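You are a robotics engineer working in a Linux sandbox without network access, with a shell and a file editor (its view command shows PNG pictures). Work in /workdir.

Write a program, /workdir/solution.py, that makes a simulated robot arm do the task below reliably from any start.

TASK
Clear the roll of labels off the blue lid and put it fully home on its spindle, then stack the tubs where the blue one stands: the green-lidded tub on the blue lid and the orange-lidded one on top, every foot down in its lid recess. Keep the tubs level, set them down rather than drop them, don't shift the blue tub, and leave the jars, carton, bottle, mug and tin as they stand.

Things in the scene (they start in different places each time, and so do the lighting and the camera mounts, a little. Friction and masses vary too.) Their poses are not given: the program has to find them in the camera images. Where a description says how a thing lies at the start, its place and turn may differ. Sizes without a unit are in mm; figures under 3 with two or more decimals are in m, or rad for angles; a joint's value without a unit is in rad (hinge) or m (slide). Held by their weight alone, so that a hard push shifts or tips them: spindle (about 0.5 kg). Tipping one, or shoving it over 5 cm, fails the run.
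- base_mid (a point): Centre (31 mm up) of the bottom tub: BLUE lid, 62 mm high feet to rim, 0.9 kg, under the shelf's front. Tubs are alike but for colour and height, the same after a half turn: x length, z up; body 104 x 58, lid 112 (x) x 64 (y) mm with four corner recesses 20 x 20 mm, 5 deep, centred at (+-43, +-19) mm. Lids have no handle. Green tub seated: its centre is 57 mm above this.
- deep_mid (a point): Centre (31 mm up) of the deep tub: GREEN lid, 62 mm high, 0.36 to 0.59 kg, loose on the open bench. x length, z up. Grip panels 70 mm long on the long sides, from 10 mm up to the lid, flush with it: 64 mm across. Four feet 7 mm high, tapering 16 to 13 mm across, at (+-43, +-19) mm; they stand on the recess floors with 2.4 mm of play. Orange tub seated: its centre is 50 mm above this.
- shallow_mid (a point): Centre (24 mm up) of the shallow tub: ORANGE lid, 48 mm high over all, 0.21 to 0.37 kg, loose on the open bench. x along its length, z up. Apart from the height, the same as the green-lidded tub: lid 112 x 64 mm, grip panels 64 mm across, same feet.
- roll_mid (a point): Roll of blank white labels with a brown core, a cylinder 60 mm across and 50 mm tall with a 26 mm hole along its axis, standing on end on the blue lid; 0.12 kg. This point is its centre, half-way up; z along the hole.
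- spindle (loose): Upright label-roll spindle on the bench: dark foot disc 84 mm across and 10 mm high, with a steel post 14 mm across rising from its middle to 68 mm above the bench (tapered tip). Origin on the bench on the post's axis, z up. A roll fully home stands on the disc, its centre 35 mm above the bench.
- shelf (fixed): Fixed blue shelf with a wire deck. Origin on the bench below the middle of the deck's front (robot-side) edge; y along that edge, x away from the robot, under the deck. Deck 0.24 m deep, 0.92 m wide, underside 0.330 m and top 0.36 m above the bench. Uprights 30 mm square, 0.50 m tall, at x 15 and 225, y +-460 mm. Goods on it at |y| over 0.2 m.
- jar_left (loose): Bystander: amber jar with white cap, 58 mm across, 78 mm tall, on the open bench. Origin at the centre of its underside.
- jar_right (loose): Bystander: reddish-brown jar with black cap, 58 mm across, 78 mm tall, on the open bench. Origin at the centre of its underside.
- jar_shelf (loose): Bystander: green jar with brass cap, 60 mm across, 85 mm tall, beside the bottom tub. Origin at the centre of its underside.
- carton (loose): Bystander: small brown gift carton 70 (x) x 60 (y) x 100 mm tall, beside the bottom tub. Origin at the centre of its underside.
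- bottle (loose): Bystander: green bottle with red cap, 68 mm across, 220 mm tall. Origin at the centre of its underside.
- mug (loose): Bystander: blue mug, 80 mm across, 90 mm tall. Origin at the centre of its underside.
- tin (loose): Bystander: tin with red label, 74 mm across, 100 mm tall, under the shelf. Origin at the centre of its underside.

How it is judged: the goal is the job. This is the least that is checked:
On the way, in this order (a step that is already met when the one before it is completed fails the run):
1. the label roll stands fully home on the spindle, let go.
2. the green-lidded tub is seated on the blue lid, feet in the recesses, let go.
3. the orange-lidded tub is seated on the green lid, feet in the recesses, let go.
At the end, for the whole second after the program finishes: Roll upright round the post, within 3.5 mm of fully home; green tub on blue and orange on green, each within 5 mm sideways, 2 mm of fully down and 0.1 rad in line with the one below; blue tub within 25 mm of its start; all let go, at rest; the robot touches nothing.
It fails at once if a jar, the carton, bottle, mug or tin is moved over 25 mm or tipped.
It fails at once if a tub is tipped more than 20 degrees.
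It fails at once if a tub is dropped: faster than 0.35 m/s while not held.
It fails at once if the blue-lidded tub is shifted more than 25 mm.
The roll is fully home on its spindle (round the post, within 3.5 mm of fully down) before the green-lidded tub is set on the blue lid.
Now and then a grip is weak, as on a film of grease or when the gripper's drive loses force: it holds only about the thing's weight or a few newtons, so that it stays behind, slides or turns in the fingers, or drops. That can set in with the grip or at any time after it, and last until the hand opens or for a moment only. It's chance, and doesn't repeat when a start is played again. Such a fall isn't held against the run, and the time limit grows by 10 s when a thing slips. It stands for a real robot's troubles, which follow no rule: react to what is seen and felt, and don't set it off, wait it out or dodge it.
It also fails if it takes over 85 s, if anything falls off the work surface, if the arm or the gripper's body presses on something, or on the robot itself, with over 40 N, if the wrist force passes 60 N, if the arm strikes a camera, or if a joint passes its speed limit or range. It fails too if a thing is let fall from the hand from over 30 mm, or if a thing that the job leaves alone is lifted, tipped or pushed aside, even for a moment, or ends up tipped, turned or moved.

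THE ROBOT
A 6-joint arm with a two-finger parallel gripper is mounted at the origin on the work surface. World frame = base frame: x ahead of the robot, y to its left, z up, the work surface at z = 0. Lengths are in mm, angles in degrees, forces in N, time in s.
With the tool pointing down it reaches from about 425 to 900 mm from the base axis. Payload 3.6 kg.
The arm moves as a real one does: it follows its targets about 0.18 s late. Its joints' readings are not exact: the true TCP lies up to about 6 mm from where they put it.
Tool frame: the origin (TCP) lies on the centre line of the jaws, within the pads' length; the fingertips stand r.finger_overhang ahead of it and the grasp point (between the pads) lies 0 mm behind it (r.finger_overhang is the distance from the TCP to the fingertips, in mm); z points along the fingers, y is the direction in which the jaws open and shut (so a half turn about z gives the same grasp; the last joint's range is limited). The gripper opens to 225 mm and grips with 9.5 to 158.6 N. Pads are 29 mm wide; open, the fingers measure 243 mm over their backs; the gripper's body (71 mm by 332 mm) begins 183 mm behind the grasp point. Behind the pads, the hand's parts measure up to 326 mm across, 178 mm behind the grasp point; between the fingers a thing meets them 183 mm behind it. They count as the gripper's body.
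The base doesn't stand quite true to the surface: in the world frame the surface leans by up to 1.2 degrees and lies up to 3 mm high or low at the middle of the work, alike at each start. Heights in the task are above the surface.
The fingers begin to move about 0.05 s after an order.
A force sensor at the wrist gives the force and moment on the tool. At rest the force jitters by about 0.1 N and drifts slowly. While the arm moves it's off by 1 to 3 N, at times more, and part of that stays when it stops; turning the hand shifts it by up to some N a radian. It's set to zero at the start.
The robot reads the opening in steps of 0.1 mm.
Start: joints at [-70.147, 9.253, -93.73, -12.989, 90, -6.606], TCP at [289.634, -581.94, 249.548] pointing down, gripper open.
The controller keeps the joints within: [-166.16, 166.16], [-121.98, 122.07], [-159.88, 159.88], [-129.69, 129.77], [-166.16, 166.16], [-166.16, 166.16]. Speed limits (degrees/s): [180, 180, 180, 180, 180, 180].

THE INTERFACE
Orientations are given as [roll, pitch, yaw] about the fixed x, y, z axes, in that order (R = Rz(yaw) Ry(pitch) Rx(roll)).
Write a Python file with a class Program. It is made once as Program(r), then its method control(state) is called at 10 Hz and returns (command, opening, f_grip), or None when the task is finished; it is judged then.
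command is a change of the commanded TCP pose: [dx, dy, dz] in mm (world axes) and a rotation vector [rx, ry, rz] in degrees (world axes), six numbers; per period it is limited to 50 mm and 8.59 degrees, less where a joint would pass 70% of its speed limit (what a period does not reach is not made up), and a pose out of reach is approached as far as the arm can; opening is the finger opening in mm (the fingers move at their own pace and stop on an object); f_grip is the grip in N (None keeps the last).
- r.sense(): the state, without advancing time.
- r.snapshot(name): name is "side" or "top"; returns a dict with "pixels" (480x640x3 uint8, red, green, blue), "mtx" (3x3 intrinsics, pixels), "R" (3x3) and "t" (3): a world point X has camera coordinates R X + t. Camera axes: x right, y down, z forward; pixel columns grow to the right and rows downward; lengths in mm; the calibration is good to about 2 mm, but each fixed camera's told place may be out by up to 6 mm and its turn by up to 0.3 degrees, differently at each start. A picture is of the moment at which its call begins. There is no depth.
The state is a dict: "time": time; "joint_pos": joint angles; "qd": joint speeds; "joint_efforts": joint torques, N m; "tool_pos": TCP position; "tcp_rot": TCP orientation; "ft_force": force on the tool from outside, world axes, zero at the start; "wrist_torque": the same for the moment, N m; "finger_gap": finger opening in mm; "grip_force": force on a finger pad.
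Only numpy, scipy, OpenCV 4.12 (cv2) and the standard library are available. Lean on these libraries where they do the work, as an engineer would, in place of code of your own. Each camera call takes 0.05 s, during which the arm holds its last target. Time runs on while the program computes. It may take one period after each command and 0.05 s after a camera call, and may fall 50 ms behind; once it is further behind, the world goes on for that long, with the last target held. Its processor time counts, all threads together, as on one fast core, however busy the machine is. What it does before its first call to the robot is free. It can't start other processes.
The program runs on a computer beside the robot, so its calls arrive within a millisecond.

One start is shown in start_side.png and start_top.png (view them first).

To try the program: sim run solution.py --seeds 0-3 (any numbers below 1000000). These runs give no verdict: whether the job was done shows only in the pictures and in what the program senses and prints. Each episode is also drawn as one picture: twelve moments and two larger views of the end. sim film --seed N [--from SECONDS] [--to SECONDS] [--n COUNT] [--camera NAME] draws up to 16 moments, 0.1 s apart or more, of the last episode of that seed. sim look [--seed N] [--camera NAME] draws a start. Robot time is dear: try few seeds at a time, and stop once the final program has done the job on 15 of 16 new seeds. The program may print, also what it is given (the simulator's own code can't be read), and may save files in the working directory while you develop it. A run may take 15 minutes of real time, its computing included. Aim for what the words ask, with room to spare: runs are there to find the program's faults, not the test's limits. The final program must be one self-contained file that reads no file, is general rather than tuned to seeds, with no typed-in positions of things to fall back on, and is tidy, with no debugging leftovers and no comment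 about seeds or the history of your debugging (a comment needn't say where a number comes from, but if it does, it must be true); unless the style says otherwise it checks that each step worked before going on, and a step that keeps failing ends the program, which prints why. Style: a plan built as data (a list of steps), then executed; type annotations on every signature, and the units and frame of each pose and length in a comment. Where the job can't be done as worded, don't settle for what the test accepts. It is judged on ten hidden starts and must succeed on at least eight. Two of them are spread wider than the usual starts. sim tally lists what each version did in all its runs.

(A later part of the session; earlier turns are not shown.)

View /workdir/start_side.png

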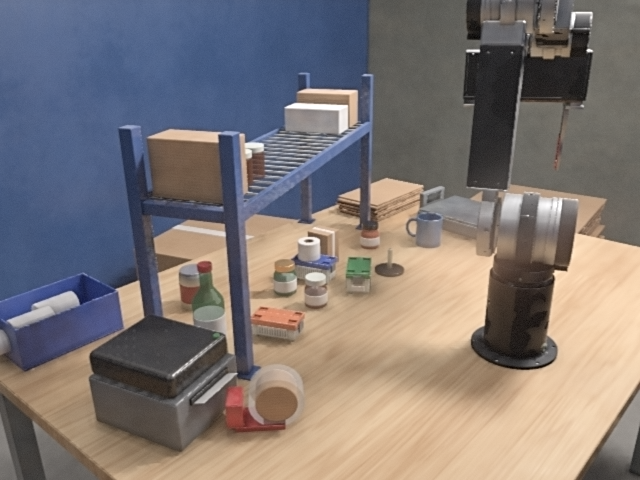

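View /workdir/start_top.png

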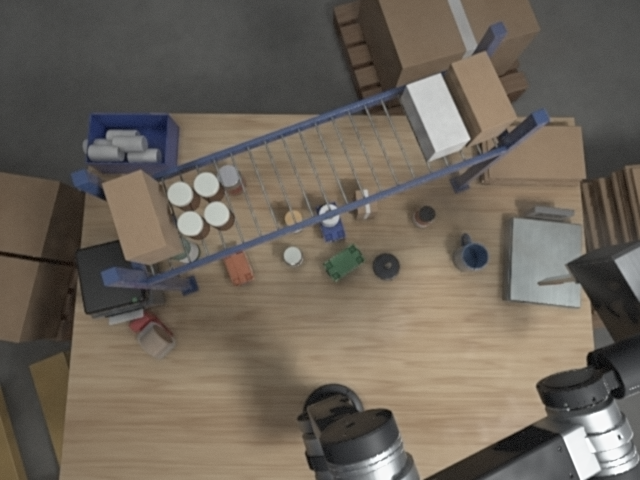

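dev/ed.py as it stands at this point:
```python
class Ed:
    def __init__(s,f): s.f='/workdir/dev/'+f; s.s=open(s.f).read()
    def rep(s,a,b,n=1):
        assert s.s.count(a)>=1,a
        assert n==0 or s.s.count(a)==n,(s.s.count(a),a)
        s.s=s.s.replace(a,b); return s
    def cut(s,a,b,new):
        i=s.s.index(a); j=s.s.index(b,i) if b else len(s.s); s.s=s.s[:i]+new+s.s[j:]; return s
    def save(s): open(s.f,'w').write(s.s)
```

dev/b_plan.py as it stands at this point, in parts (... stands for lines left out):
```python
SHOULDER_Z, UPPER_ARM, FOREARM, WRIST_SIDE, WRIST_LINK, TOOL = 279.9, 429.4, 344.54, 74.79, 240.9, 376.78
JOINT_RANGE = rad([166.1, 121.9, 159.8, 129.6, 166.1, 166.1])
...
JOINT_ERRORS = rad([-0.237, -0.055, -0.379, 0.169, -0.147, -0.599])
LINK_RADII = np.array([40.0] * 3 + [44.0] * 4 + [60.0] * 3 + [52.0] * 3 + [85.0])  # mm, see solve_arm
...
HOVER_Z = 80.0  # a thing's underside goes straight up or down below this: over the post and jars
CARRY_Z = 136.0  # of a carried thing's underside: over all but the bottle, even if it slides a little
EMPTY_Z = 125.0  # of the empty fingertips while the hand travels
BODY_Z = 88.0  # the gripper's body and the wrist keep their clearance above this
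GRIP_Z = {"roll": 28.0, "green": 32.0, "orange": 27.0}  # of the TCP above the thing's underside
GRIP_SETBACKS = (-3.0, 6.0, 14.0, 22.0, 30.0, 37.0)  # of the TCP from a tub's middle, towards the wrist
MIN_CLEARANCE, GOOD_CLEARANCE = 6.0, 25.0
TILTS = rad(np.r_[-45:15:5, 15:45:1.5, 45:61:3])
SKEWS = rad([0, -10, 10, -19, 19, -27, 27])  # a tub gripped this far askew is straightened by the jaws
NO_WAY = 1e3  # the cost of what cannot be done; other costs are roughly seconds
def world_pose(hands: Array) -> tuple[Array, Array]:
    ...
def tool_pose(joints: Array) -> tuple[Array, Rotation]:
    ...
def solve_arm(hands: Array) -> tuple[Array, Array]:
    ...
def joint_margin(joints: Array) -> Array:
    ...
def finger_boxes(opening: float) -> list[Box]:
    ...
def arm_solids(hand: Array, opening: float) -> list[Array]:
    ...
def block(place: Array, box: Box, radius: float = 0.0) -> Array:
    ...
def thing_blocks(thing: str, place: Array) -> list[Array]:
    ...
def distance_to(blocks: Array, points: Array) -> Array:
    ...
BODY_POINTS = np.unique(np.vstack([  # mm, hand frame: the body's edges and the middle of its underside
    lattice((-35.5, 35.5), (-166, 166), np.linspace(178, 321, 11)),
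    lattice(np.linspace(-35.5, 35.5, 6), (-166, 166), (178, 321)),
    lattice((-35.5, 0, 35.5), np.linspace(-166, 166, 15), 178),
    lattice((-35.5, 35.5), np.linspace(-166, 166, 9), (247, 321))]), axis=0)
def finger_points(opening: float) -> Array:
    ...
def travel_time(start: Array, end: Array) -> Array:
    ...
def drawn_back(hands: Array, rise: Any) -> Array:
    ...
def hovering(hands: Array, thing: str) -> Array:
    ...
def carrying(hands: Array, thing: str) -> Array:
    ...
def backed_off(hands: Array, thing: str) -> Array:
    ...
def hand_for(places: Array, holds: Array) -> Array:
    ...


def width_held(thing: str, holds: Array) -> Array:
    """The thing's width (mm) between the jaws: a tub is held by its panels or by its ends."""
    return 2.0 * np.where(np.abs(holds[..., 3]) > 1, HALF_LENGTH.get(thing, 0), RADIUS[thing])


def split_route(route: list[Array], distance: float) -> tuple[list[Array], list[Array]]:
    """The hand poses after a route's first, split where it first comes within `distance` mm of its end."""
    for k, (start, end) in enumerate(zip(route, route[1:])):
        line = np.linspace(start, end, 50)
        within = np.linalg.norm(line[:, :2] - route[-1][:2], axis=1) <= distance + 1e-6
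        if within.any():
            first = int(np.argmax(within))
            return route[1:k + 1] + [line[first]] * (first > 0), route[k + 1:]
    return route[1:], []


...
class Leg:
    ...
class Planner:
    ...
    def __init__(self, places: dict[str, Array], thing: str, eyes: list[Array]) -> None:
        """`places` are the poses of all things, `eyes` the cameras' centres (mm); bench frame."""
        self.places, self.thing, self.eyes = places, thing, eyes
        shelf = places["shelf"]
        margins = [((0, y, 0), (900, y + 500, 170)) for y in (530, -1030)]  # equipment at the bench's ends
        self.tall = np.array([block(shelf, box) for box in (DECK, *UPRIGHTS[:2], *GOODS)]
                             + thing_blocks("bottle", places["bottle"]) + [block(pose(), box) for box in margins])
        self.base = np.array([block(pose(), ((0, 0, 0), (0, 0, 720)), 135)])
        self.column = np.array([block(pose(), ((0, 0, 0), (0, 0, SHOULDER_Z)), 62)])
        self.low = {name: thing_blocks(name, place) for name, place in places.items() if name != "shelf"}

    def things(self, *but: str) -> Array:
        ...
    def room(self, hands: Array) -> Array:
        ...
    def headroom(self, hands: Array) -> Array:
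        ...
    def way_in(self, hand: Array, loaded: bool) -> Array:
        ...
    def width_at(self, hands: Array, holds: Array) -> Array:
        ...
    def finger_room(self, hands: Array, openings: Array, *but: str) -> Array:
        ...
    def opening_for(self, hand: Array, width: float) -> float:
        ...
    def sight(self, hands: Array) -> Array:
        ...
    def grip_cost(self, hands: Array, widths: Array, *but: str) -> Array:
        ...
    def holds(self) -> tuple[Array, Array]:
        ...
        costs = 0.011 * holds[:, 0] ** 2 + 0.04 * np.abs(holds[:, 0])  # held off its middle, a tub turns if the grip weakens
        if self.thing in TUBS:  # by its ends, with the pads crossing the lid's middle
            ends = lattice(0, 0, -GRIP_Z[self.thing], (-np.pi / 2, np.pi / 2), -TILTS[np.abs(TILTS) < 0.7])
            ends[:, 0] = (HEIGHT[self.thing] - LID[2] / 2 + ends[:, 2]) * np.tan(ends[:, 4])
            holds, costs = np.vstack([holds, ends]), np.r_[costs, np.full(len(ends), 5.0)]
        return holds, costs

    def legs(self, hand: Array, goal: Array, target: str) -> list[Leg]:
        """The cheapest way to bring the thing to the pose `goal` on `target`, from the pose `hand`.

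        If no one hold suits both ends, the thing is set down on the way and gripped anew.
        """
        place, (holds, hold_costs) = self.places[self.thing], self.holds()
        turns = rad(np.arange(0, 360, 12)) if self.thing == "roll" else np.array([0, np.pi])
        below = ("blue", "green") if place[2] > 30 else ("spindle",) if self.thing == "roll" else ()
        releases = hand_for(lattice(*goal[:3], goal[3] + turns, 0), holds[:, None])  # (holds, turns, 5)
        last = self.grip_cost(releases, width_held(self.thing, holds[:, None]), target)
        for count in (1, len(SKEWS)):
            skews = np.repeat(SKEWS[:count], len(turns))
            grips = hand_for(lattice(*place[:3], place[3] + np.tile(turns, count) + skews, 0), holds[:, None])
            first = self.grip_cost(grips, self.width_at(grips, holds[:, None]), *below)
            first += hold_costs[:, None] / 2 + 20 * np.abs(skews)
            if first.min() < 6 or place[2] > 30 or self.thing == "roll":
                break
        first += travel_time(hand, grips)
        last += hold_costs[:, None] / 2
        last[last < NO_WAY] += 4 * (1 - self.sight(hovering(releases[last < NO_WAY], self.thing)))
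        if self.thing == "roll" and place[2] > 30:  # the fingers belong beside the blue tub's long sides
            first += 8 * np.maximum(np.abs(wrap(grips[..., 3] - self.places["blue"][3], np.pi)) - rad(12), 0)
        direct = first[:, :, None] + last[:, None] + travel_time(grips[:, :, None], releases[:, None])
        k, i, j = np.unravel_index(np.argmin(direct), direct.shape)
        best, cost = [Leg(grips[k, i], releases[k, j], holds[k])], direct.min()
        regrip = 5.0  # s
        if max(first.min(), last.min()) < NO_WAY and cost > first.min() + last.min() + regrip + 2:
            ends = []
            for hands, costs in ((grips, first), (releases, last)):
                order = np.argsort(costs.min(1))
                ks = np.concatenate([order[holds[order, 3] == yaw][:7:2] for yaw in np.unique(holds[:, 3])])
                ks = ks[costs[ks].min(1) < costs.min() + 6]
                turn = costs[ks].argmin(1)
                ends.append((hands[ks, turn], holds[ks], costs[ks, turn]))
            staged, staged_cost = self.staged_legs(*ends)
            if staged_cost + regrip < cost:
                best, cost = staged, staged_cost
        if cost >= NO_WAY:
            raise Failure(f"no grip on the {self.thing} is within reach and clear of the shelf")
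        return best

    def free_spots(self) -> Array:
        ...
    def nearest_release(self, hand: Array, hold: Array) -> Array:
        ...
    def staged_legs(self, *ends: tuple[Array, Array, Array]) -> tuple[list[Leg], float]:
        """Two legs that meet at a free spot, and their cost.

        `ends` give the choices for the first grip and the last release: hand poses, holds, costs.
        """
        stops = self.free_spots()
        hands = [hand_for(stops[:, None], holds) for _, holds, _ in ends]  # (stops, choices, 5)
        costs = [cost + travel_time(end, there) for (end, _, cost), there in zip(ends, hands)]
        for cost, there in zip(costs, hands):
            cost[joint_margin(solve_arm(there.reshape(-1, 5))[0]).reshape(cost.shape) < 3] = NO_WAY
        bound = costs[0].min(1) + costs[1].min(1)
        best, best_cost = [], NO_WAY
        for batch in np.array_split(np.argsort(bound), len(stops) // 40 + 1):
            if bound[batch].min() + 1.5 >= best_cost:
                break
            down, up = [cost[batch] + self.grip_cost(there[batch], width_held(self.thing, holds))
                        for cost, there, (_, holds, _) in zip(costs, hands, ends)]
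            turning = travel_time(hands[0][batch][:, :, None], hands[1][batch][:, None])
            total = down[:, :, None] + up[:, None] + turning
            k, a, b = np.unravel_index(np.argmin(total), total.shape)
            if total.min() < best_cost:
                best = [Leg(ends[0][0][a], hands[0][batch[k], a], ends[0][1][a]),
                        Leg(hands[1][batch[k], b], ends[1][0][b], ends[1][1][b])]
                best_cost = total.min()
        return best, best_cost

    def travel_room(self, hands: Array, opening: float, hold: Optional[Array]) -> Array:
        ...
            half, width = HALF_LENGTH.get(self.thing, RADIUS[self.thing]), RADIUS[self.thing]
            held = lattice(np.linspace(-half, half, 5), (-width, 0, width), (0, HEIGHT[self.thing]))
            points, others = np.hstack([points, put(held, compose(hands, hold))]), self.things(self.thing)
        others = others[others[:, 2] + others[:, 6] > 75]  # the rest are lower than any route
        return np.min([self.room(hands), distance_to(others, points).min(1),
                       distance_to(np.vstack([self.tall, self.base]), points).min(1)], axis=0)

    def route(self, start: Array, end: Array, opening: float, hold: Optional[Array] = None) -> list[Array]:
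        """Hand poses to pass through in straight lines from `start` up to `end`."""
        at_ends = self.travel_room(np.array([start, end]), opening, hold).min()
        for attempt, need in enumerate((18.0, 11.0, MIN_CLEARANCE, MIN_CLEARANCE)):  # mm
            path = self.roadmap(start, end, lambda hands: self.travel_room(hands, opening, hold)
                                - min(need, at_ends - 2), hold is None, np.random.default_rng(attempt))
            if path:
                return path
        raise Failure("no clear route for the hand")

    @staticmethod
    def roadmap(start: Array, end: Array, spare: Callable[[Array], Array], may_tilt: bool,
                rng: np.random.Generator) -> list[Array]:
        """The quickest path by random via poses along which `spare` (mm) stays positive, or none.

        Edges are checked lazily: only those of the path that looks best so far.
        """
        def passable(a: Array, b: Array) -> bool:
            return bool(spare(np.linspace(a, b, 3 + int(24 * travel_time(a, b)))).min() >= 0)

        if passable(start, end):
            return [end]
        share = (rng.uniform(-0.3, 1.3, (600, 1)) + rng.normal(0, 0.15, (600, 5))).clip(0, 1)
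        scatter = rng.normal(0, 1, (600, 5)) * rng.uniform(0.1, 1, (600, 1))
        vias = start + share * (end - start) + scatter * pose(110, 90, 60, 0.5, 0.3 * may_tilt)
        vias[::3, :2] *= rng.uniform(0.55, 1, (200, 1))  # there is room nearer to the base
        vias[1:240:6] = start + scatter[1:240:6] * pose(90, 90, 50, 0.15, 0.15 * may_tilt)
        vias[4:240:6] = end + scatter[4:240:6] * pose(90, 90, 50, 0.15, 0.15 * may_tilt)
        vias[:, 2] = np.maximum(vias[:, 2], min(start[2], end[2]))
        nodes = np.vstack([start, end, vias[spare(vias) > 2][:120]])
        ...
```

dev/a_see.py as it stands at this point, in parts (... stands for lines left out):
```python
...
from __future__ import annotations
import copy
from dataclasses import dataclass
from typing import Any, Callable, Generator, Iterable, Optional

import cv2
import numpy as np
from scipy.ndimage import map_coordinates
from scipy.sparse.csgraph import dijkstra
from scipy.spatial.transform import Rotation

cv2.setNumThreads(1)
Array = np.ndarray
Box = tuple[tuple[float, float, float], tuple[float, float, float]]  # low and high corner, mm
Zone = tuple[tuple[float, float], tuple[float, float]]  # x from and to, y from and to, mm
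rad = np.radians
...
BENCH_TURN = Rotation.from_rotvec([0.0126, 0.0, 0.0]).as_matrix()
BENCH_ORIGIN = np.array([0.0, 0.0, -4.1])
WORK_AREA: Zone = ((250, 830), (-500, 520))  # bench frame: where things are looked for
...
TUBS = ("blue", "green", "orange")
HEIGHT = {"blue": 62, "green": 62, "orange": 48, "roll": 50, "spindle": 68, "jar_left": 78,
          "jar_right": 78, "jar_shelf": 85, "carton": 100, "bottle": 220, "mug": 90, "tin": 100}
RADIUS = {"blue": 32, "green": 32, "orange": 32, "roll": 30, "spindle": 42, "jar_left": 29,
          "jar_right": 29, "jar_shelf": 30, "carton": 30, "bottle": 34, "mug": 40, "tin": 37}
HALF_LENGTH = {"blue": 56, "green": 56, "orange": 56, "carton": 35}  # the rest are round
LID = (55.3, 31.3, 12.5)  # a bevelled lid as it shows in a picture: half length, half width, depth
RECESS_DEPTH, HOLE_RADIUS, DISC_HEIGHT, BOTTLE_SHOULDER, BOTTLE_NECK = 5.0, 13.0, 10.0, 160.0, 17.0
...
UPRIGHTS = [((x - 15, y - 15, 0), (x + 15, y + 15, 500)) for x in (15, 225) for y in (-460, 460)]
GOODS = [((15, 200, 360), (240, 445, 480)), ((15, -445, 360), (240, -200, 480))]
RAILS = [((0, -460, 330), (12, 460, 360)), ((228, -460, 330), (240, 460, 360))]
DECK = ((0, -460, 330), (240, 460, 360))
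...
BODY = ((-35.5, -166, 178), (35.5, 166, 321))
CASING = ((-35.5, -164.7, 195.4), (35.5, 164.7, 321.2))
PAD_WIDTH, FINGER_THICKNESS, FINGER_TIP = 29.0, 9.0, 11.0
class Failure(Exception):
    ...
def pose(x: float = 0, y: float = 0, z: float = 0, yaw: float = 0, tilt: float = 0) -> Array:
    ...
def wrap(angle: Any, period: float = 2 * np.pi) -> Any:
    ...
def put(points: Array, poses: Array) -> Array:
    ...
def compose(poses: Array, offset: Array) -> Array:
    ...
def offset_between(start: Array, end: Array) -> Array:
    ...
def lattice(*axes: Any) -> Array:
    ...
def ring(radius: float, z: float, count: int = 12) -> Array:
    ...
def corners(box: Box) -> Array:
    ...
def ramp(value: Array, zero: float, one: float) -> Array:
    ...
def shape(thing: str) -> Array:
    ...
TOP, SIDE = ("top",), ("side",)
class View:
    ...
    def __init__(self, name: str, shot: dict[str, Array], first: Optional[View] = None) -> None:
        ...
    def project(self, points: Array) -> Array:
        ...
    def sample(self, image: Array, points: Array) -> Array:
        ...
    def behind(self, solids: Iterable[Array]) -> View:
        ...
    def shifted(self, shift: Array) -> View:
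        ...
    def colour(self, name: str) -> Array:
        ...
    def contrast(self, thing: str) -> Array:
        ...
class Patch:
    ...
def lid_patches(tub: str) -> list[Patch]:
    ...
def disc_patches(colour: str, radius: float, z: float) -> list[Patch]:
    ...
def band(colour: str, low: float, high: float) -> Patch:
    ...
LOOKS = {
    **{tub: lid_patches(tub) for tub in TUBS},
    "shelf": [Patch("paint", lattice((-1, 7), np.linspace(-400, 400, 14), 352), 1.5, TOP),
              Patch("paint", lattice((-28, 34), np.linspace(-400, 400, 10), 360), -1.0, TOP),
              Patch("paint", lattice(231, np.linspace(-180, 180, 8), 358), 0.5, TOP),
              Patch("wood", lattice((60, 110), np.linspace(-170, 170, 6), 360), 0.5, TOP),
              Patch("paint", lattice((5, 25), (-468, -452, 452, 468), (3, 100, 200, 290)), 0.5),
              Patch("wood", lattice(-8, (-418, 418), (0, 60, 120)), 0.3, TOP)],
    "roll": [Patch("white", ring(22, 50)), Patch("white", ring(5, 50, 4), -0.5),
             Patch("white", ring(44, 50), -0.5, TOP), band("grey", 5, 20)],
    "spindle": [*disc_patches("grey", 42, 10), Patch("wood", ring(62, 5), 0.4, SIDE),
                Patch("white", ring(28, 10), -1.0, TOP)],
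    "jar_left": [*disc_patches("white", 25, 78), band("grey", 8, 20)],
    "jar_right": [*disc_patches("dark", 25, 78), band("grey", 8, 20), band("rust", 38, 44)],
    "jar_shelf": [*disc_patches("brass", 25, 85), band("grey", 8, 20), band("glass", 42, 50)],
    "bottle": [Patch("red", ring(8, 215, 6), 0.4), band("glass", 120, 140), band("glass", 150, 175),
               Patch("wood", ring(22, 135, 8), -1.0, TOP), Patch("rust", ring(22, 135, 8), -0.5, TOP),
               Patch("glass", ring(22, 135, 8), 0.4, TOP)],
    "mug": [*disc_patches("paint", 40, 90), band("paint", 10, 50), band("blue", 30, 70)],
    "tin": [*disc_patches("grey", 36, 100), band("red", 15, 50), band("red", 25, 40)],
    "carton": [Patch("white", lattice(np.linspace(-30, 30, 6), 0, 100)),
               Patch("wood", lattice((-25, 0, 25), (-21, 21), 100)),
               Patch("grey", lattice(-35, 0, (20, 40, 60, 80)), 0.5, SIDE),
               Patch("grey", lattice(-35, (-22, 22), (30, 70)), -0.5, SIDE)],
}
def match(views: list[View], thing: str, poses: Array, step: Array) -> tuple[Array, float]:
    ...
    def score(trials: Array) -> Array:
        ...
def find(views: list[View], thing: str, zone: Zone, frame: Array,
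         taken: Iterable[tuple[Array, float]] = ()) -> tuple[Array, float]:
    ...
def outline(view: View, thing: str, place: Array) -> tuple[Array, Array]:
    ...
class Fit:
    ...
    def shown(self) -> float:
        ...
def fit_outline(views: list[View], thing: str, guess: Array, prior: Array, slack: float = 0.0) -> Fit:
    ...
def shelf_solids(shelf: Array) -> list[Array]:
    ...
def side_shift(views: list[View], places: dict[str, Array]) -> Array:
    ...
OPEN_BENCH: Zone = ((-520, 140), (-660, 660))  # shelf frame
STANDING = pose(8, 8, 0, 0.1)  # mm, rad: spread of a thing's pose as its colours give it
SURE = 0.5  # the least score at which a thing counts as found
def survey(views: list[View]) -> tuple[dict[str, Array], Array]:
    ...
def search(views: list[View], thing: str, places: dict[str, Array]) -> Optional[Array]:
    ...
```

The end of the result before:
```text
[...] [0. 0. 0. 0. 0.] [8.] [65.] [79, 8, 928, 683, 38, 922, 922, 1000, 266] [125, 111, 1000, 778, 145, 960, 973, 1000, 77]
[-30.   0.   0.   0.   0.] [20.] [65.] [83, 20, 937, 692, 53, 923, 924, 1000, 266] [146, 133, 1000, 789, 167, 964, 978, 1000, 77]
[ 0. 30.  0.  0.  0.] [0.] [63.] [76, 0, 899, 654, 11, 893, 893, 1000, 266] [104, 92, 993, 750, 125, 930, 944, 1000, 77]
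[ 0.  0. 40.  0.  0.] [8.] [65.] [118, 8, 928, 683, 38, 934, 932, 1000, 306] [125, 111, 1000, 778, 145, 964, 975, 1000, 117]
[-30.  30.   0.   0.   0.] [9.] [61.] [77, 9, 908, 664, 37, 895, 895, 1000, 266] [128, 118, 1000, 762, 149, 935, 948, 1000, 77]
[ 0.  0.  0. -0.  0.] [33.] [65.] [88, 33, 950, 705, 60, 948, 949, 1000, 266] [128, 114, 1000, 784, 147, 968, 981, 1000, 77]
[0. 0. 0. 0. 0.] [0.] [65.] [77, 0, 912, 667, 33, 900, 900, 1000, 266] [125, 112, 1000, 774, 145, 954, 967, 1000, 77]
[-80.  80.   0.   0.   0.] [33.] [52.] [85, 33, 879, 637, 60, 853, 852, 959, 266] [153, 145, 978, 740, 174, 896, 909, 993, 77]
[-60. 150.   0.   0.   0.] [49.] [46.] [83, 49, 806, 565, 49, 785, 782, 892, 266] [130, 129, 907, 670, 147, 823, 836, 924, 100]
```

```bash
cd /workdir; export OMP_NUM_THREADS=1 OPENBLAS_NUM_THREADS=1; python3 - <<'E'
import sys; sys.path.insert(0,'/workdir/dev')
from ed import Ed
e=Ed('b_plan.py')
e.cut("    def route(self",None,'''    def route(self, start: Array, end: Array, opening: float, hold: Optional[Array] = None) -> list[Array]:
        """Hand poses to pass through in straight lines from `start` up to `end`."""
        ends, rng = np.array([start, end]), np.random.default_rng(0)
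        at_ends = self.travel_room(ends, opening, hold)
        vias, rooms = np.empty((0, 5)), np.empty(0)
        for need in (18.0, 13.0, 9.0, MIN_CLEARANCE, MIN_CLEARANCE):  # mm of clearance

            def spare(hands: Array) -> Array:
                """The clearance (mm) beyond what is needed; less is needed close to a tight end."""
                close = at_ends - 2.5 + 14 * travel_time(hands[:, None], ends)
                return self.travel_room(hands, opening, hold) - np.minimum(need, close.min(1))

            if spare(waypoints(start, end)).min() >= 0:
                return [end]
            fresh = random_vias(start, end, hold is None, rng)
            vias, rooms = np.vstack([vias, fresh]), np.r_[rooms, spare(fresh) + need]
            nodes = np.vstack([ends, rng.permutation(vias[rooms > need + 2])[:400]])
            path = quickest_path(nodes, spare, 0.02, 4.0)  # by short hops, which are seldom blocked
            if path:
                hops = np.vstack([np.linspace(a, b, 4)[1:] for a, b in zip([start, *path], path)])
                roomy = nodes[2:][np.argsort(travel_time(start, nodes[2:]) + travel_time(nodes[2:], end))[:25]]
                return (quickest_path(np.vstack([ends, hops[:-1], roomy]), spare, 0.35, 0.0)
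                        or quickest_path(np.vstack([ends, *path[:-1]]), spare, 0.35, 0.0) or path)
        raise Failure("no clear route for the hand")
''')
e.rep('''def split_route(''','''def waypoints(start: Array, end: Array) -> Array:
    """Hand poses on the straight line between two, close enough together to check it by."""
    return np.linspace(start, end, 3 + int(24 * travel_time(start, end)))


def random_vias(start: Array, end: Array, may_tilt: bool, rng: np.random.Generator) -> Array:
    """Hand poses scattered between and round two, and no lower than they are."""
    count = 900
    share = (rng.uniform(-0.3, 1.3, (count, 1)) + rng.normal(0, 0.15, (count, 5))).clip(0, 1)
    share[::5] = share[::5, :1].round()  # room is tightest near the ends
    scatter = rng.normal(0, 1, (count, 5)) * rng.uniform(0.1, 1, (count, 1))
    vias = start + share * (end - start) + scatter * pose(100, 90, 70, 0.45, 0.3 * may_tilt)
    vias[1::3, :2] *= rng.uniform(0.55, 1, (count // 3, 1))  # there is room nearer to the base
    vias[:, 2] = np.maximum(vias[:, 2], min(start[2], end[2]))
    return vias


def quickest_path(nodes: Array, spare: Callable[[Array], Array], stop: float, stretch: float) -> list[Array]:
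    """The hand poses that lead from nodes[0] up to nodes[1] with `spare` (mm) never negative, or none.

    A hop of t seconds costs t + stop + stretch * t * t. Only the hops of the best path so far are checked.
    """
    times = travel_time(nodes[:, None], nodes[None])
    costs, clear = times + stop + stretch * times ** 2, set()
    if stretch:
        far = times > np.sort(times, axis=1)[:, min(20, len(nodes) - 1)]
        costs[far & far.T] = 0  # no edge
    for _ in range(70):
        previous = dijkstra(csr_matrix(costs), indices=1, return_predecessors=True)[1]
        if previous[0] < 0:
            break
        path = [0]
        while path[-1] != 1:
            path.append(int(previous[path[-1]]))
        hops = [hop for hop in zip(path, path[1:]) if hop not in clear]
        lines = [waypoints(nodes[a], nodes[b]) for a, b in hops]
        rooms = np.split(spare(np.vstack([nodes[:1], *lines]))[1:], np.cumsum([len(line) for line in lines]))
        for (a, b), room in zip(hops, rooms):
            if room.min() >= 0:
                clear.add((a, b))
            else:
                costs[a, b] = costs[b, a] = 0
        if clear.issuperset(hops):
            return list(nodes[path[1:]])
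    return []


def split_route(''')
e.save()
e=Ed('a_see.py'); e.rep("from scipy.sparse.csgraph","from scipy.sparse import csr_matrix\nfrom scipy.sparse.csgraph").save()
E
cp dev/tp.txt dev/tp0.txt; python3 dev/tp.py > dev/tp.txt; grep -E '^(11|13|15|18|34|38|41|46|48|49|50|53|54|58|59|35) |FAIL' dev/tp.txt; for f in dev/tp0.txt dev/tp.txt; do grep -v FAIL $f | awk 'NR>1{c+=$2;t+=$3;n++}END{print c/n,t/n,n}'; done
```

```text
11 0.2 2  [ 290. -578.  258.  -64.    0.] [603.  -1.  90.  46.  44.]  FAIL roll no clear route for the hand
13 0.6 13  |r   [-7. 24.][17. 24.]0,0 c[24. 23.] f[31.] s[8.] [2, 1] |g   [28. 33.][-17.  33.]6,6 c[12. 18.] f[14.] s[10.] [3, 3] |o R [4. 0.][-17.  36.]0,-3 c[39. 24.] f[14.] s[10.] [1, 1, 2]
15 0.2 6  |r R [ 2. 23.][2. 0.]0,-0 c[25. 39.] f[48.] s[2.] [1, 2, 1] [453.  71. 143.   2.   0.] [563. -67.  90.   2.  23.]  FAIL green no grip on the green is within reach and clear of the shelf
18 0.6 13  |r   [-16.  21.][-18.  21.]0,0 c[26. 21.] f[37.] s[10.] [2, 1] |g R [-80.  54.][-18.  32.]6,-3 c[20. 37.] f[27.] s[10.] [1, 1, 1] |o R [-20.  15.][-18.  27.]22,-3 c[10. 24.] f[57.] s[10.] [2, 1, 2]
34 0.6 12  |r   [62. 60.][87. 60.]0,0 c[24.  8.] f[48.] s[10.] [1, 2] |g E [11.  0.][28. 26.]-0,14 c[37. 12.] f[122.] s[10.] [3, 1, 1] |o   [-6. 29.][28. 29.]22,22 c[25. 11.] f[20.] s[10.] [2, 2]
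35 0.6 14  |r   [ 3. 23.][ 3. 23.]0,0 c[24. 27.] f[38.] s[10.] [1, 1] |g E [ 5. 10.][16. 35.]-4,-3 c[35. 37.] f[47.] s[10.] [1, 1, 1] |o R [-30.  10.][16. 39.]6,-3 c[22. 28.] f[35.] s[10.] [2, 1, 4]
38 0.5 9  |r   [-17.  20.][-53.  20.]0,0 c[27. 44.] f[26.] s[10.] [3, 1] |g E [-2.  0.][-31.  29.]-0,6 c[28. 18.] f[38.] s[10.] [1, 1, 2] [532.   6. 151. -31.  29.] [437.  -1.  32.  -2.   0.]  FAIL orange no grip on the orange is within reach and clear of the shelf
41 0.3 12  |r   [ 6. 23.][-5. 23.]0,0 c[21. 25.] f[39.] s[10.] [1, 1] |g R [13.  0.][ 9. 26.]0,-3 c[29. 21.] f[49.] s[8.] [1, 1, 1] |o E [-5. 10.][ 9. 27.]-3,6 c[23. 19.] f[84.] s[10.] [2, 1, 2]
46 1.0 10  |r   [-13.  26.][-10.  26.]0,0 c[20. 15.] f[30.] s[9.] [3, 2] |g E [-33.   5.][-5. 26.]-2,-3 c[12. 19.] f[36.] s[9.] [1, 1, 2] [540.  47. 151.  -5.  26.] [498. 259.  27. -29.  10.]  FAIL orange no clear route for the hand
48 0.6 14  |r R [ 7. 26.][9. 0.]0,-0 c[18. 27.] f[31.] s[2.] [2, 2, 1] |g E [3. 0.][10. 21.]-0,6 c[40. 22.] f[116.] s[6.] [1, 1, 2] |o R [-26.  15.][10. 26.]-3,6 c[19. 18.] f[51.] s[10.] [2, 1, 2]
49 1.0 17  |r   [-14.  21.][-51.  21.]0,0 c[26. 33.] f[31.] s[10.] [3, 1] |g R [-27.   5.][-13.  24.]-3,-3 c[24. 25.] f[20.] s[8.] [1, 1, 2] |o E [-15.  26.][-13.  27.]-7,-3 c[ 8. 22.] f[24.] s[10.] [2, 3, 2]
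50 0.3 12  |r   [-4. 23.][-17.  23.]0,0 c[21. 17.] f[38.] s[9.] [1, 1] |g R [31.  5.][10. 30.]-3,6 c[36. 15.] f[56.] s[10.] [1, 1, 1] |o R [68. 51.][10. 30.]6,30 c[23. 16.] f[12.] s[10.] [2, 1, 2]
53 0.3 12  |r   [ 6. 24.][32. 24.]0,0 c[19. 40.] f[37.] s[10.] [1, 1] |g   [18. 23.][15. 23.]6,6 c[20. 16.] f[73.] s[8.] [2, 2] |o E [28.  5.][-165.  -25.]-1,-14 c[20. 17.] f[47.] s[10.] [1, 1, 2]
54 0.7 12  |r   [-9. 23.][-23.  23.]0,0 c[24. 24.] f[39.] s[10.] [2, 1] |g R [-76.  54.][-3. 24.]14,14 c[20. 14.] f[39.] s[8.] [1, 1, 1] |o   [29. 26.][-3. 26.]22,22 c[19. 14.] f[60.] s[10.] [2, 3]
58 0.6 5  |r   [26. 27.][49. 27.]0,0 c[25. 25.] f[30.] s[10.] [1, 1] [ 425. -148.  143.   49.   27.] [452. 361.  32.  28.  23.]  FAIL green no clear route for the hand
59 0.5 11  |r   [-8. 26.][-80.  26.]0,0 c[27. 25.] f[35.] s[10.] [1, 1] |g R [-88.  48.][-19.  30.]-3,6 c[22. 17.] f[38.] s[10.] [1, 1, 1] |o R [9. 0.][-19.  35.]0,6 c[43. 15.] f[56.] s[10.] [2, 1, 4]
0.322222 12 54
0.383636 12.2909 55
```

```bash
cd /workdir; export OMP_NUM_THREADS=1 OPENBLAS_NUM_THREADS=1; cat > dev/rt.py <<'E'
import sys,pickle; sys.path.insert(0,'/workdir/dev')
import ab
from ab import *
np.set_printoptions(precision=0,suppress=True,linewidth=200);D=pose(1,1,1,57.3,57.3)
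o=pickle.load(open('/workdir/data/out.pkl','rb'))
q=ab.quickest_path
def qq(n,*a):
    c=[0]
    def sp(h): c[0]+=1; return a[0](h)
    r=q(n,sp,*a[1:]);print('   nodes',len(n),'iters',c[0],len(r));return r
ab.quickest_path=qq
for k,th,h,g in ((46,'orange',[540,47,151,-5,26],[498,259,27,-29,10]),(58,'green',[425,-148,143,49,27],[452,361,32,28,23]),(35,'orange',[625,-111,151,16,35],[522,342,27,-30,10])):
    P=o[k];pl=Planner(P,th,[]);h=np.array(h)/D;e=pl.way_in(np.array(g)/D,False)
    print(k,P['shelf']*D,P['bottle'],e*D,pl.travel_room(np.linspace(h,e,15),90,None))
    for ax,d in enumerate((30,30,30,.15,.15)):
        print('  ',ax,pl.travel_room(e+np.outer([-2,-1,0,1,2],np.eye(5)[ax]*d),90,None))
    try: print(np.array(pl.route(h,e,90))*D)
    except Failure as f: print(f)
E
python3 dev/rt.py
```

```text
46 [531.   4.   0. -10.   0.] [484. 437.   0.  -0.   0.] [480. 269. 143. -29.  10.] [16. 20. 25. 30. 32. 36. 44. 47. 46. 44. 43. 41. 40. 38. 37.]
   0 [72. 67. 37.  9.  0.]
   1 [27. 32. 37. 42. 20.]
   2 [32. 42. 37. 37. 44.]
   3 [ 0. 15. 37. 61. 75.]
   4 [ 0. 12. 37. 63. 63.]
[[480. 269. 143. -29.  10.]]
58 [545.  10.   0.  13.   0.] [511. 403.   0.   0.   0.] [410. 339. 143.  28.  23.] [   64.    52.    40.    30.    20.    11.     3. -1000. -1000. -1000. -1000. -1000. -1000.    10.    20.]
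   0 [ 4. 12. 20. 22.  0.]
   1 [ 5. 12. 20. 30. 36.]
   2 [ 6. 12. 20. 30. 41.]
   3 [30. 24. 20. 19.  4.]
   4 [    0.    24.    20. -1000. -1000.]
   nodes 337 iters 1 12
   nodes 62 iters 25 2
[[422.  85. 157.  31.  10.]
 [410. 339. 143.  28.  23.]]
35 [641. -10.   0.   3.   0.] [453. 439.   0.   0.   0.] [504. 352. 143. -30.  10.] [43. 36. 31. 29. 30. 33. 39. 46. 55. 62. 55. 47. 40. 34. 36.]
   0 [-2. 13. 36. 14.  0.]
   1 [31. 29. 36. 30. 32.]
   2 [26. 30. 36. 41. 42.]
   3 [ 0. 18. 36. 28. 22.]
   4 [ 0. 17. 36. 31. 16.]
[[504. 352. 143. -30.  10.]]
```

```bash
cd /workdir; export OMP_NUM_THREADS=1 OPENBLAS_NUM_THREADS=1; python3 - <<'E'
s=open('dev/tp.py').read()
s=s.replace("o=pickle","""import ab
D=pose(1,1,1,57.3,57.3)
q=ab.quickest_path;LOG=[]
def qq(n,*a):
    c=[0]
    def sp(h): c[0]+=1; return a[0](h)
    r=q(n,sp,*a[1:]);LOG.append((len(n),c[0],len(r)));return r
ab.quickest_path=qq
ro=Planner.route
def rr(self,a,b,o,h=None):
    LOG.clear();t=time.process_time()
    try: r=ro(self,a,b,o,h)
    except Failure: r=None
    if not r or len(LOG)>2: print('   ',a*D,b*D,h is not None,self.travel_room(np.linspace(a,b,15),o,h),LOG,'%.2f'%(time.process_time()-t))
    if not r: raise Failure('route')
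    return r
Planner.route=rr
o=pickle""",1)
open('dev/tp2.py','w').write(s)
E
python3 dev/tp2.py 11 46 58 35 59
```

```text
[[-70.  10. -93. -12.  90.  -7.]]
    [570. -34. 164.  46.  44.] [325. 258. 164. -40.  44.] True [   25.    17. -1000. -1000. -1000. -1000. -1000. -1000. -1000. -1000. -1000. -1000.     8.    37.    38.] [(225, 0, 0), (402, 0, 0), (402, 0, 0), (402, 0, 0), (402, 0, 0)] 0.15
11 0.2 2  [ 290. -578.  258.  -64.    0.] [603.  -1.  90.  46.  44.]  FAIL roll route
    [294. 267. 163. -60.  39.] [ 658. -101.  163.   16.   39.] True [   95.    86.    67.    43.    19. -1000. -1000. -1000. -1000. -1000. -1000. -1000. -1000.    17.    17.] [(373, 4, 12), (62, 70, 0), (13, 39, 4)] 0.29
35 0.7 14  |r   [ 3. 23.][ 3. 23.]0,0 c[24. 27.] f[38.] s[10.] [1, 1] |g E [ 5. 10.][16. 35.]-4,-3 c[35. 37.] f[47.] s[10.] [1, 1, 1] |o R [-30.  10.][16. 39.]6,-3 c[22. 28.] f[35.] s[10.] [2, 1, 4]
    [ 290. -578.  258.  -64.    0.] [539.  51. 144. -13.  26.] False [30.  0.  0.  0.  0.  3. 11. 21. 14.  8. 11. 17. 22. 19. 19.] [(345, 3, 14), (68, 70, 0), (15, 15, 3)] 0.24
    [489. 264. 163. -29.  10.] [ 287.  331.  163. -170.   10.] True [   28.    17.     8.     3.     1.     4.    12.    25.    30.    36.     6. -1000. -1000.     4.    35.] [(402, 0, 0), (402, 5, 0), (402, 8, 0), (402, 6, 0), (402, 6, 0)] 0.24
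46 0.9 10  |r   [-13.  26.][-10.  26.]0,0 c[20. 15.] f[30.] s[9.] [3, 2] |g E [-33.   5.][-5. 26.]-2,-3 c[12. 19.] f[36.] s[9.] [1, 1, 2] [540.  47. 151.  -5.  26.] [498. 259.  27. -29.  10.]  FAIL orange route
    [431. 350. 168.  28.  23.] [ 293. -322.  168.  170.   23.] True [   24.    15.     7.     1.     0.     0.     4.    14.    20.    26. -1000. -1000. -1000.    28.    54.] [(382, 0, 0), (402, 0, 0), (402, 10, 0), (402, 12, 0), (402, 7, 0)] 0.27
58 0.6 5  |r   [26. 27.][49. 27.]0,0 c[25. 25.] f[30.] s[10.] [1, 1] [ 425. -148.  143.   49.   27.] [452. 361.  32.  28.  23.]  FAIL green route
    [ 316. -249.  163.   40.   35.] [595. -26. 163. -19.  35.] True [   85.    72.    57.    43.    28.    13. -1000. -1000. -1000. -1000. -1000. -1000. -1000.     9.    17.] [(270, 1, 9), (53, 70, 0), (10, 21, 4)] 0.23
59 0.5 11  |r   [-8. 26.][-80.  26.]0,0 c[27. 25.] f[35.] s[10.] [1, 1] |g R [-88.  48.][-19.  30.]-3,6 c[22. 17.] f[38.] s[10.] [1, 1, 1] |o R [9. 0.][-19.  35.]0,6 c[43. 15.] f[56.] s[10.] [2, 1, 4]
```

```bash
cd /workdir; export OMP_NUM_THREADS=1 OPENBLAS_NUM_THREADS=1; python3 - <<'E'
import sys; sys.path.insert(0,'/workdir/dev')
from ed import Ed
e=Ed('b_plan.py')
e.rep('''for name, place in places.items() if name != "shelf"}
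''','''for name, place in places.items() if name != "shelf"}
        self.dead_ends: list[Leg] = []  # carries for which no route was found
''')
e.cut("    def legs(self","        place, (holds",'''    def carry_cost(self, grips: Array, releases: Array) -> Array:
        """The cost of carrying the thing from gripping poses to releasing poses, detours included."""
        cost = travel_time(grips, releases)
        halfway = carrying((grips + releases).reshape(-1, 5) / 2, self.thing)
        cost += 0.12 * np.maximum(3 - joint_margin(solve_arm(halfway)[0]), 0).reshape(cost.shape)
        for leg in self.dead_ends:
            cost[travel_time(grips, leg.grip) + travel_time(releases, leg.release) < 0.7] = NO_WAY
        return cost

    def legs(self, hand: Array, goal: Array, target: str) -> list[Leg]:
        """The cheapest way to bring the thing to the pose `goal` on `target` that has clear routes."""
        for _ in range(6):
            legs = self.cheapest_legs(hand, goal, target)
            try:
                for leg in legs:
                    self.route(self.way_in(leg.grip, True), self.way_in(leg.release, True),
                               float(width_held(self.thing, leg.hold)), leg.hold)
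                return legs
            except Failure:
                self.dead_ends.append(leg)
        raise Failure(f"no clear route for the {self.thing}")

    def cheapest_legs(self, hand: Array, goal: Array, target: str) -> list[Leg]:
        """The cheapest carries that bring the thing to the pose `goal` on `target`, from the pose `hand`.

        If no one hold suits both ends, the thing is set down on the way and gripped anew.
        """
''')
e.cut("        direct = first[:, :, None]","        regrip = 5.0",'''        direct = first[:, :, None] + last[:, None]
        k, i, j = np.nonzero(direct < NO_WAY)
        direct[k, i, j] += self.carry_cost(grips[k, i], releases[k, j])
        k, i, j = np.unravel_index(np.argmin(direct), direct.shape)
        best, cost = [Leg(grips[k, i], releases[k, j], holds[k])], direct.min()
''')
e.rep("costs = [cost + travel_time(end, there) for (end, _, cost), there in zip(ends, hands)]","costs = [ends[0][2] + self.carry_cost(ends[0][0], hands[0]), ends[1][2] + self.carry_cost(hands[1], ends[1][0])]")
e.save()
E
python3 dev/tp.py > dev/tp.txt; grep -E '^(11|13|15|18|34|38|41|46|48|49|50|53|54|58|59|35) |FAIL' dev/tp.txt; for f in dev/tp.txt; do grep -v FAIL $f | awk 'NR>1{c+=$2;t+=$3;n++}END{print c/n,t/n,n}'; done
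```

```text
11 0.4 10  |r   [46. 54.][92. 54.]0,0 c[25. 22.] f[9.] s[10.] [2, 1] |g   [47. 29.][11. 29.]-3,-3 c[62. 20.] f[37.] s[10.] [1, 1] |o   [69. 32.][11. 32.]6,6 c[13. 16.] f[37.] s[10.] [2, 2]
13 1.0 13  |r   [-7. 24.][17. 24.]0,0 c[24. 23.] f[31.] s[8.] [2, 1] |g   [28. 33.][-17.  33.]6,6 c[12. 18.] f[14.] s[10.] [3, 3] |o R [4. 0.][-17.  36.]0,-3 c[39. 24.] f[14.] s[10.] [1, 1, 2]
15 0.4 6  |r R [ 2. 23.][2. 0.]0,-0 c[25. 39.] f[48.] s[2.] [1, 2, 1] [453.  71. 143.   2.   0.] [563. -67.  90.   2.  23.]  FAIL green no grip on the green is within reach and clear of the shelf
18 0.7 13  |r   [-16.  21.][-18.  21.]0,0 c[26. 21.] f[37.] s[10.] [2, 1] |g R [-80.  54.][-18.  32.]6,-3 c[20. 37.] f[27.] s[10.] [1, 1, 1] |o R [-20.  15.][-18.  27.]22,-3 c[10. 24.] f[57.] s[10.] [2, 1, 2]
34 0.9 12  |r   [62. 60.][87. 60.]0,0 c[24.  8.] f[48.] s[10.] [1, 2] |g E [11.  0.][28. 26.]-0,14 c[37. 12.] f[122.] s[10.] [3, 1, 1] |o   [-6. 29.][28. 29.]22,22 c[25. 11.] f[20.] s[10.] [2, 2]
35 0.6 13  |r   [ 3. 23.][ 3. 23.]0,0 c[24. 27.] f[38.] s[10.] [1, 1] |g E [ 5. 10.][16. 35.]-4,-3 c[35. 37.] f[47.] s[10.] [1, 1, 1] |o R [-30.  10.][16. 39.]6,-3 c[22. 28.] f[35.] s[10.] [2, 1, 2]
38 0.6 9  |r   [-17.  20.][-53.  20.]0,0 c[27. 44.] f[26.] s[10.] [3, 1] |g E [-2.  0.][-31.  29.]-0,6 c[28. 18.] f[38.] s[10.] [1, 1, 2] [532.   6. 151. -31.  29.] [437.  -1.  32.  -2.   0.]  FAIL orange no grip on the orange is within reach and clear of the shelf
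41 0.4 12  |r   [ 6. 23.][-5. 23.]0,0 c[21. 25.] f[39.] s[10.] [1, 1] |g R [13.  0.][ 9. 26.]0,-3 c[29. 21.] f[49.] s[8.] [1, 1, 1] |o E [-5. 10.][ 9. 27.]-3,6 c[23. 19.] f[84.] s[10.] [2, 1, 2]
46 1.4 14  |r   [-13.  26.][-10.  26.]0,0 c[20. 15.] f[30.] s[9.] [3, 2] |g E [-33.   5.][-5. 26.]-2,-3 c[12. 19.] f[36.] s[9.] [1, 1, 2] |o E [-29.  10.][-5. 27.]-3,6 c[14. 16.] f[36.] s[10.] [2, 1, 2]
48 1.0 14  |r R [ 7. 26.][9. 0.]0,-0 c[18. 27.] f[31.] s[2.] [2, 2, 1] |g E [3. 0.][10. 21.]-0,6 c[40. 22.] f[116.] s[6.] [1, 1, 2] |o R [-26.  15.][10. 26.]-3,6 c[19. 18.] f[51.] s[10.] [2, 1, 2]
49 1.6 17  |r   [-14.  21.][-51.  21.]0,0 c[26. 33.] f[31.] s[10.] [3, 1] |g R [-27.   5.][-13.  24.]-3,-3 c[24. 25.] f[20.] s[8.] [1, 1, 2] |o E [-15.  26.][-13.  27.]-7,-3 c[ 8. 22.] f[24.] s[10.] [2, 3, 2]
50 0.4 12  |r   [-4. 23.][-17.  23.]0,0 c[21. 17.] f[38.] s[9.] [1, 1] |g R [31.  5.][10. 30.]-3,6 c[36. 15.] f[56.] s[10.] [1, 1, 1] |o R [68. 51.][10. 30.]6,30 c[23. 16.] f[12.] s[10.] [2, 1, 2]
53 0.5 12  |r   [ 6. 24.][32. 24.]0,0 c[19. 40.] f[37.] s[10.] [1, 1] |g   [18. 23.][15. 23.]6,6 c[20. 16.] f[73.] s[8.] [2, 2] |o E [28.  5.][-165.  -25.]-1,-14 c[20. 17.] f[47.] s[10.] [1, 1, 2]
54 1.0 12  |r   [-9. 23.][-23.  23.]0,0 c[24. 24.] f[39.] s[10.] [2, 1] |g R [-76.  54.][-3. 24.]14,14 c[20. 14.] f[39.] s[8.] [1, 1, 1] |o   [29. 26.][-3. 26.]22,22 c[19. 14.] f[60.] s[10.] [2, 3]
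58 1.4 16  |r   [26. 27.][49. 27.]0,0 c[25. 25.] f[30.] s[10.] [1, 1] |g E [28. 23.][-151.  -30.]-10,-6 c[18. 21.] f[50.] s[10.] [2, 2, 1] |o R [-45.  10.][29. 36.]-3,6 c[30. 20.] f[37.] s[10.] [2, 1, 2]
59 0.6 11  |r   [-8. 26.][-80.  26.]0,0 c[27. 25.] f[35.] s[10.] [1, 1] |g R [-88.  48.][-19.  30.]-3,6 c[22. 17.] f[38.] s[10.] [1, 1, 1] |o R [9. 0.][-19.  35.]0,6 c[43. 15.] f[56.] s[10.] [2, 1, 2]
0.568966 12.3621 58
```

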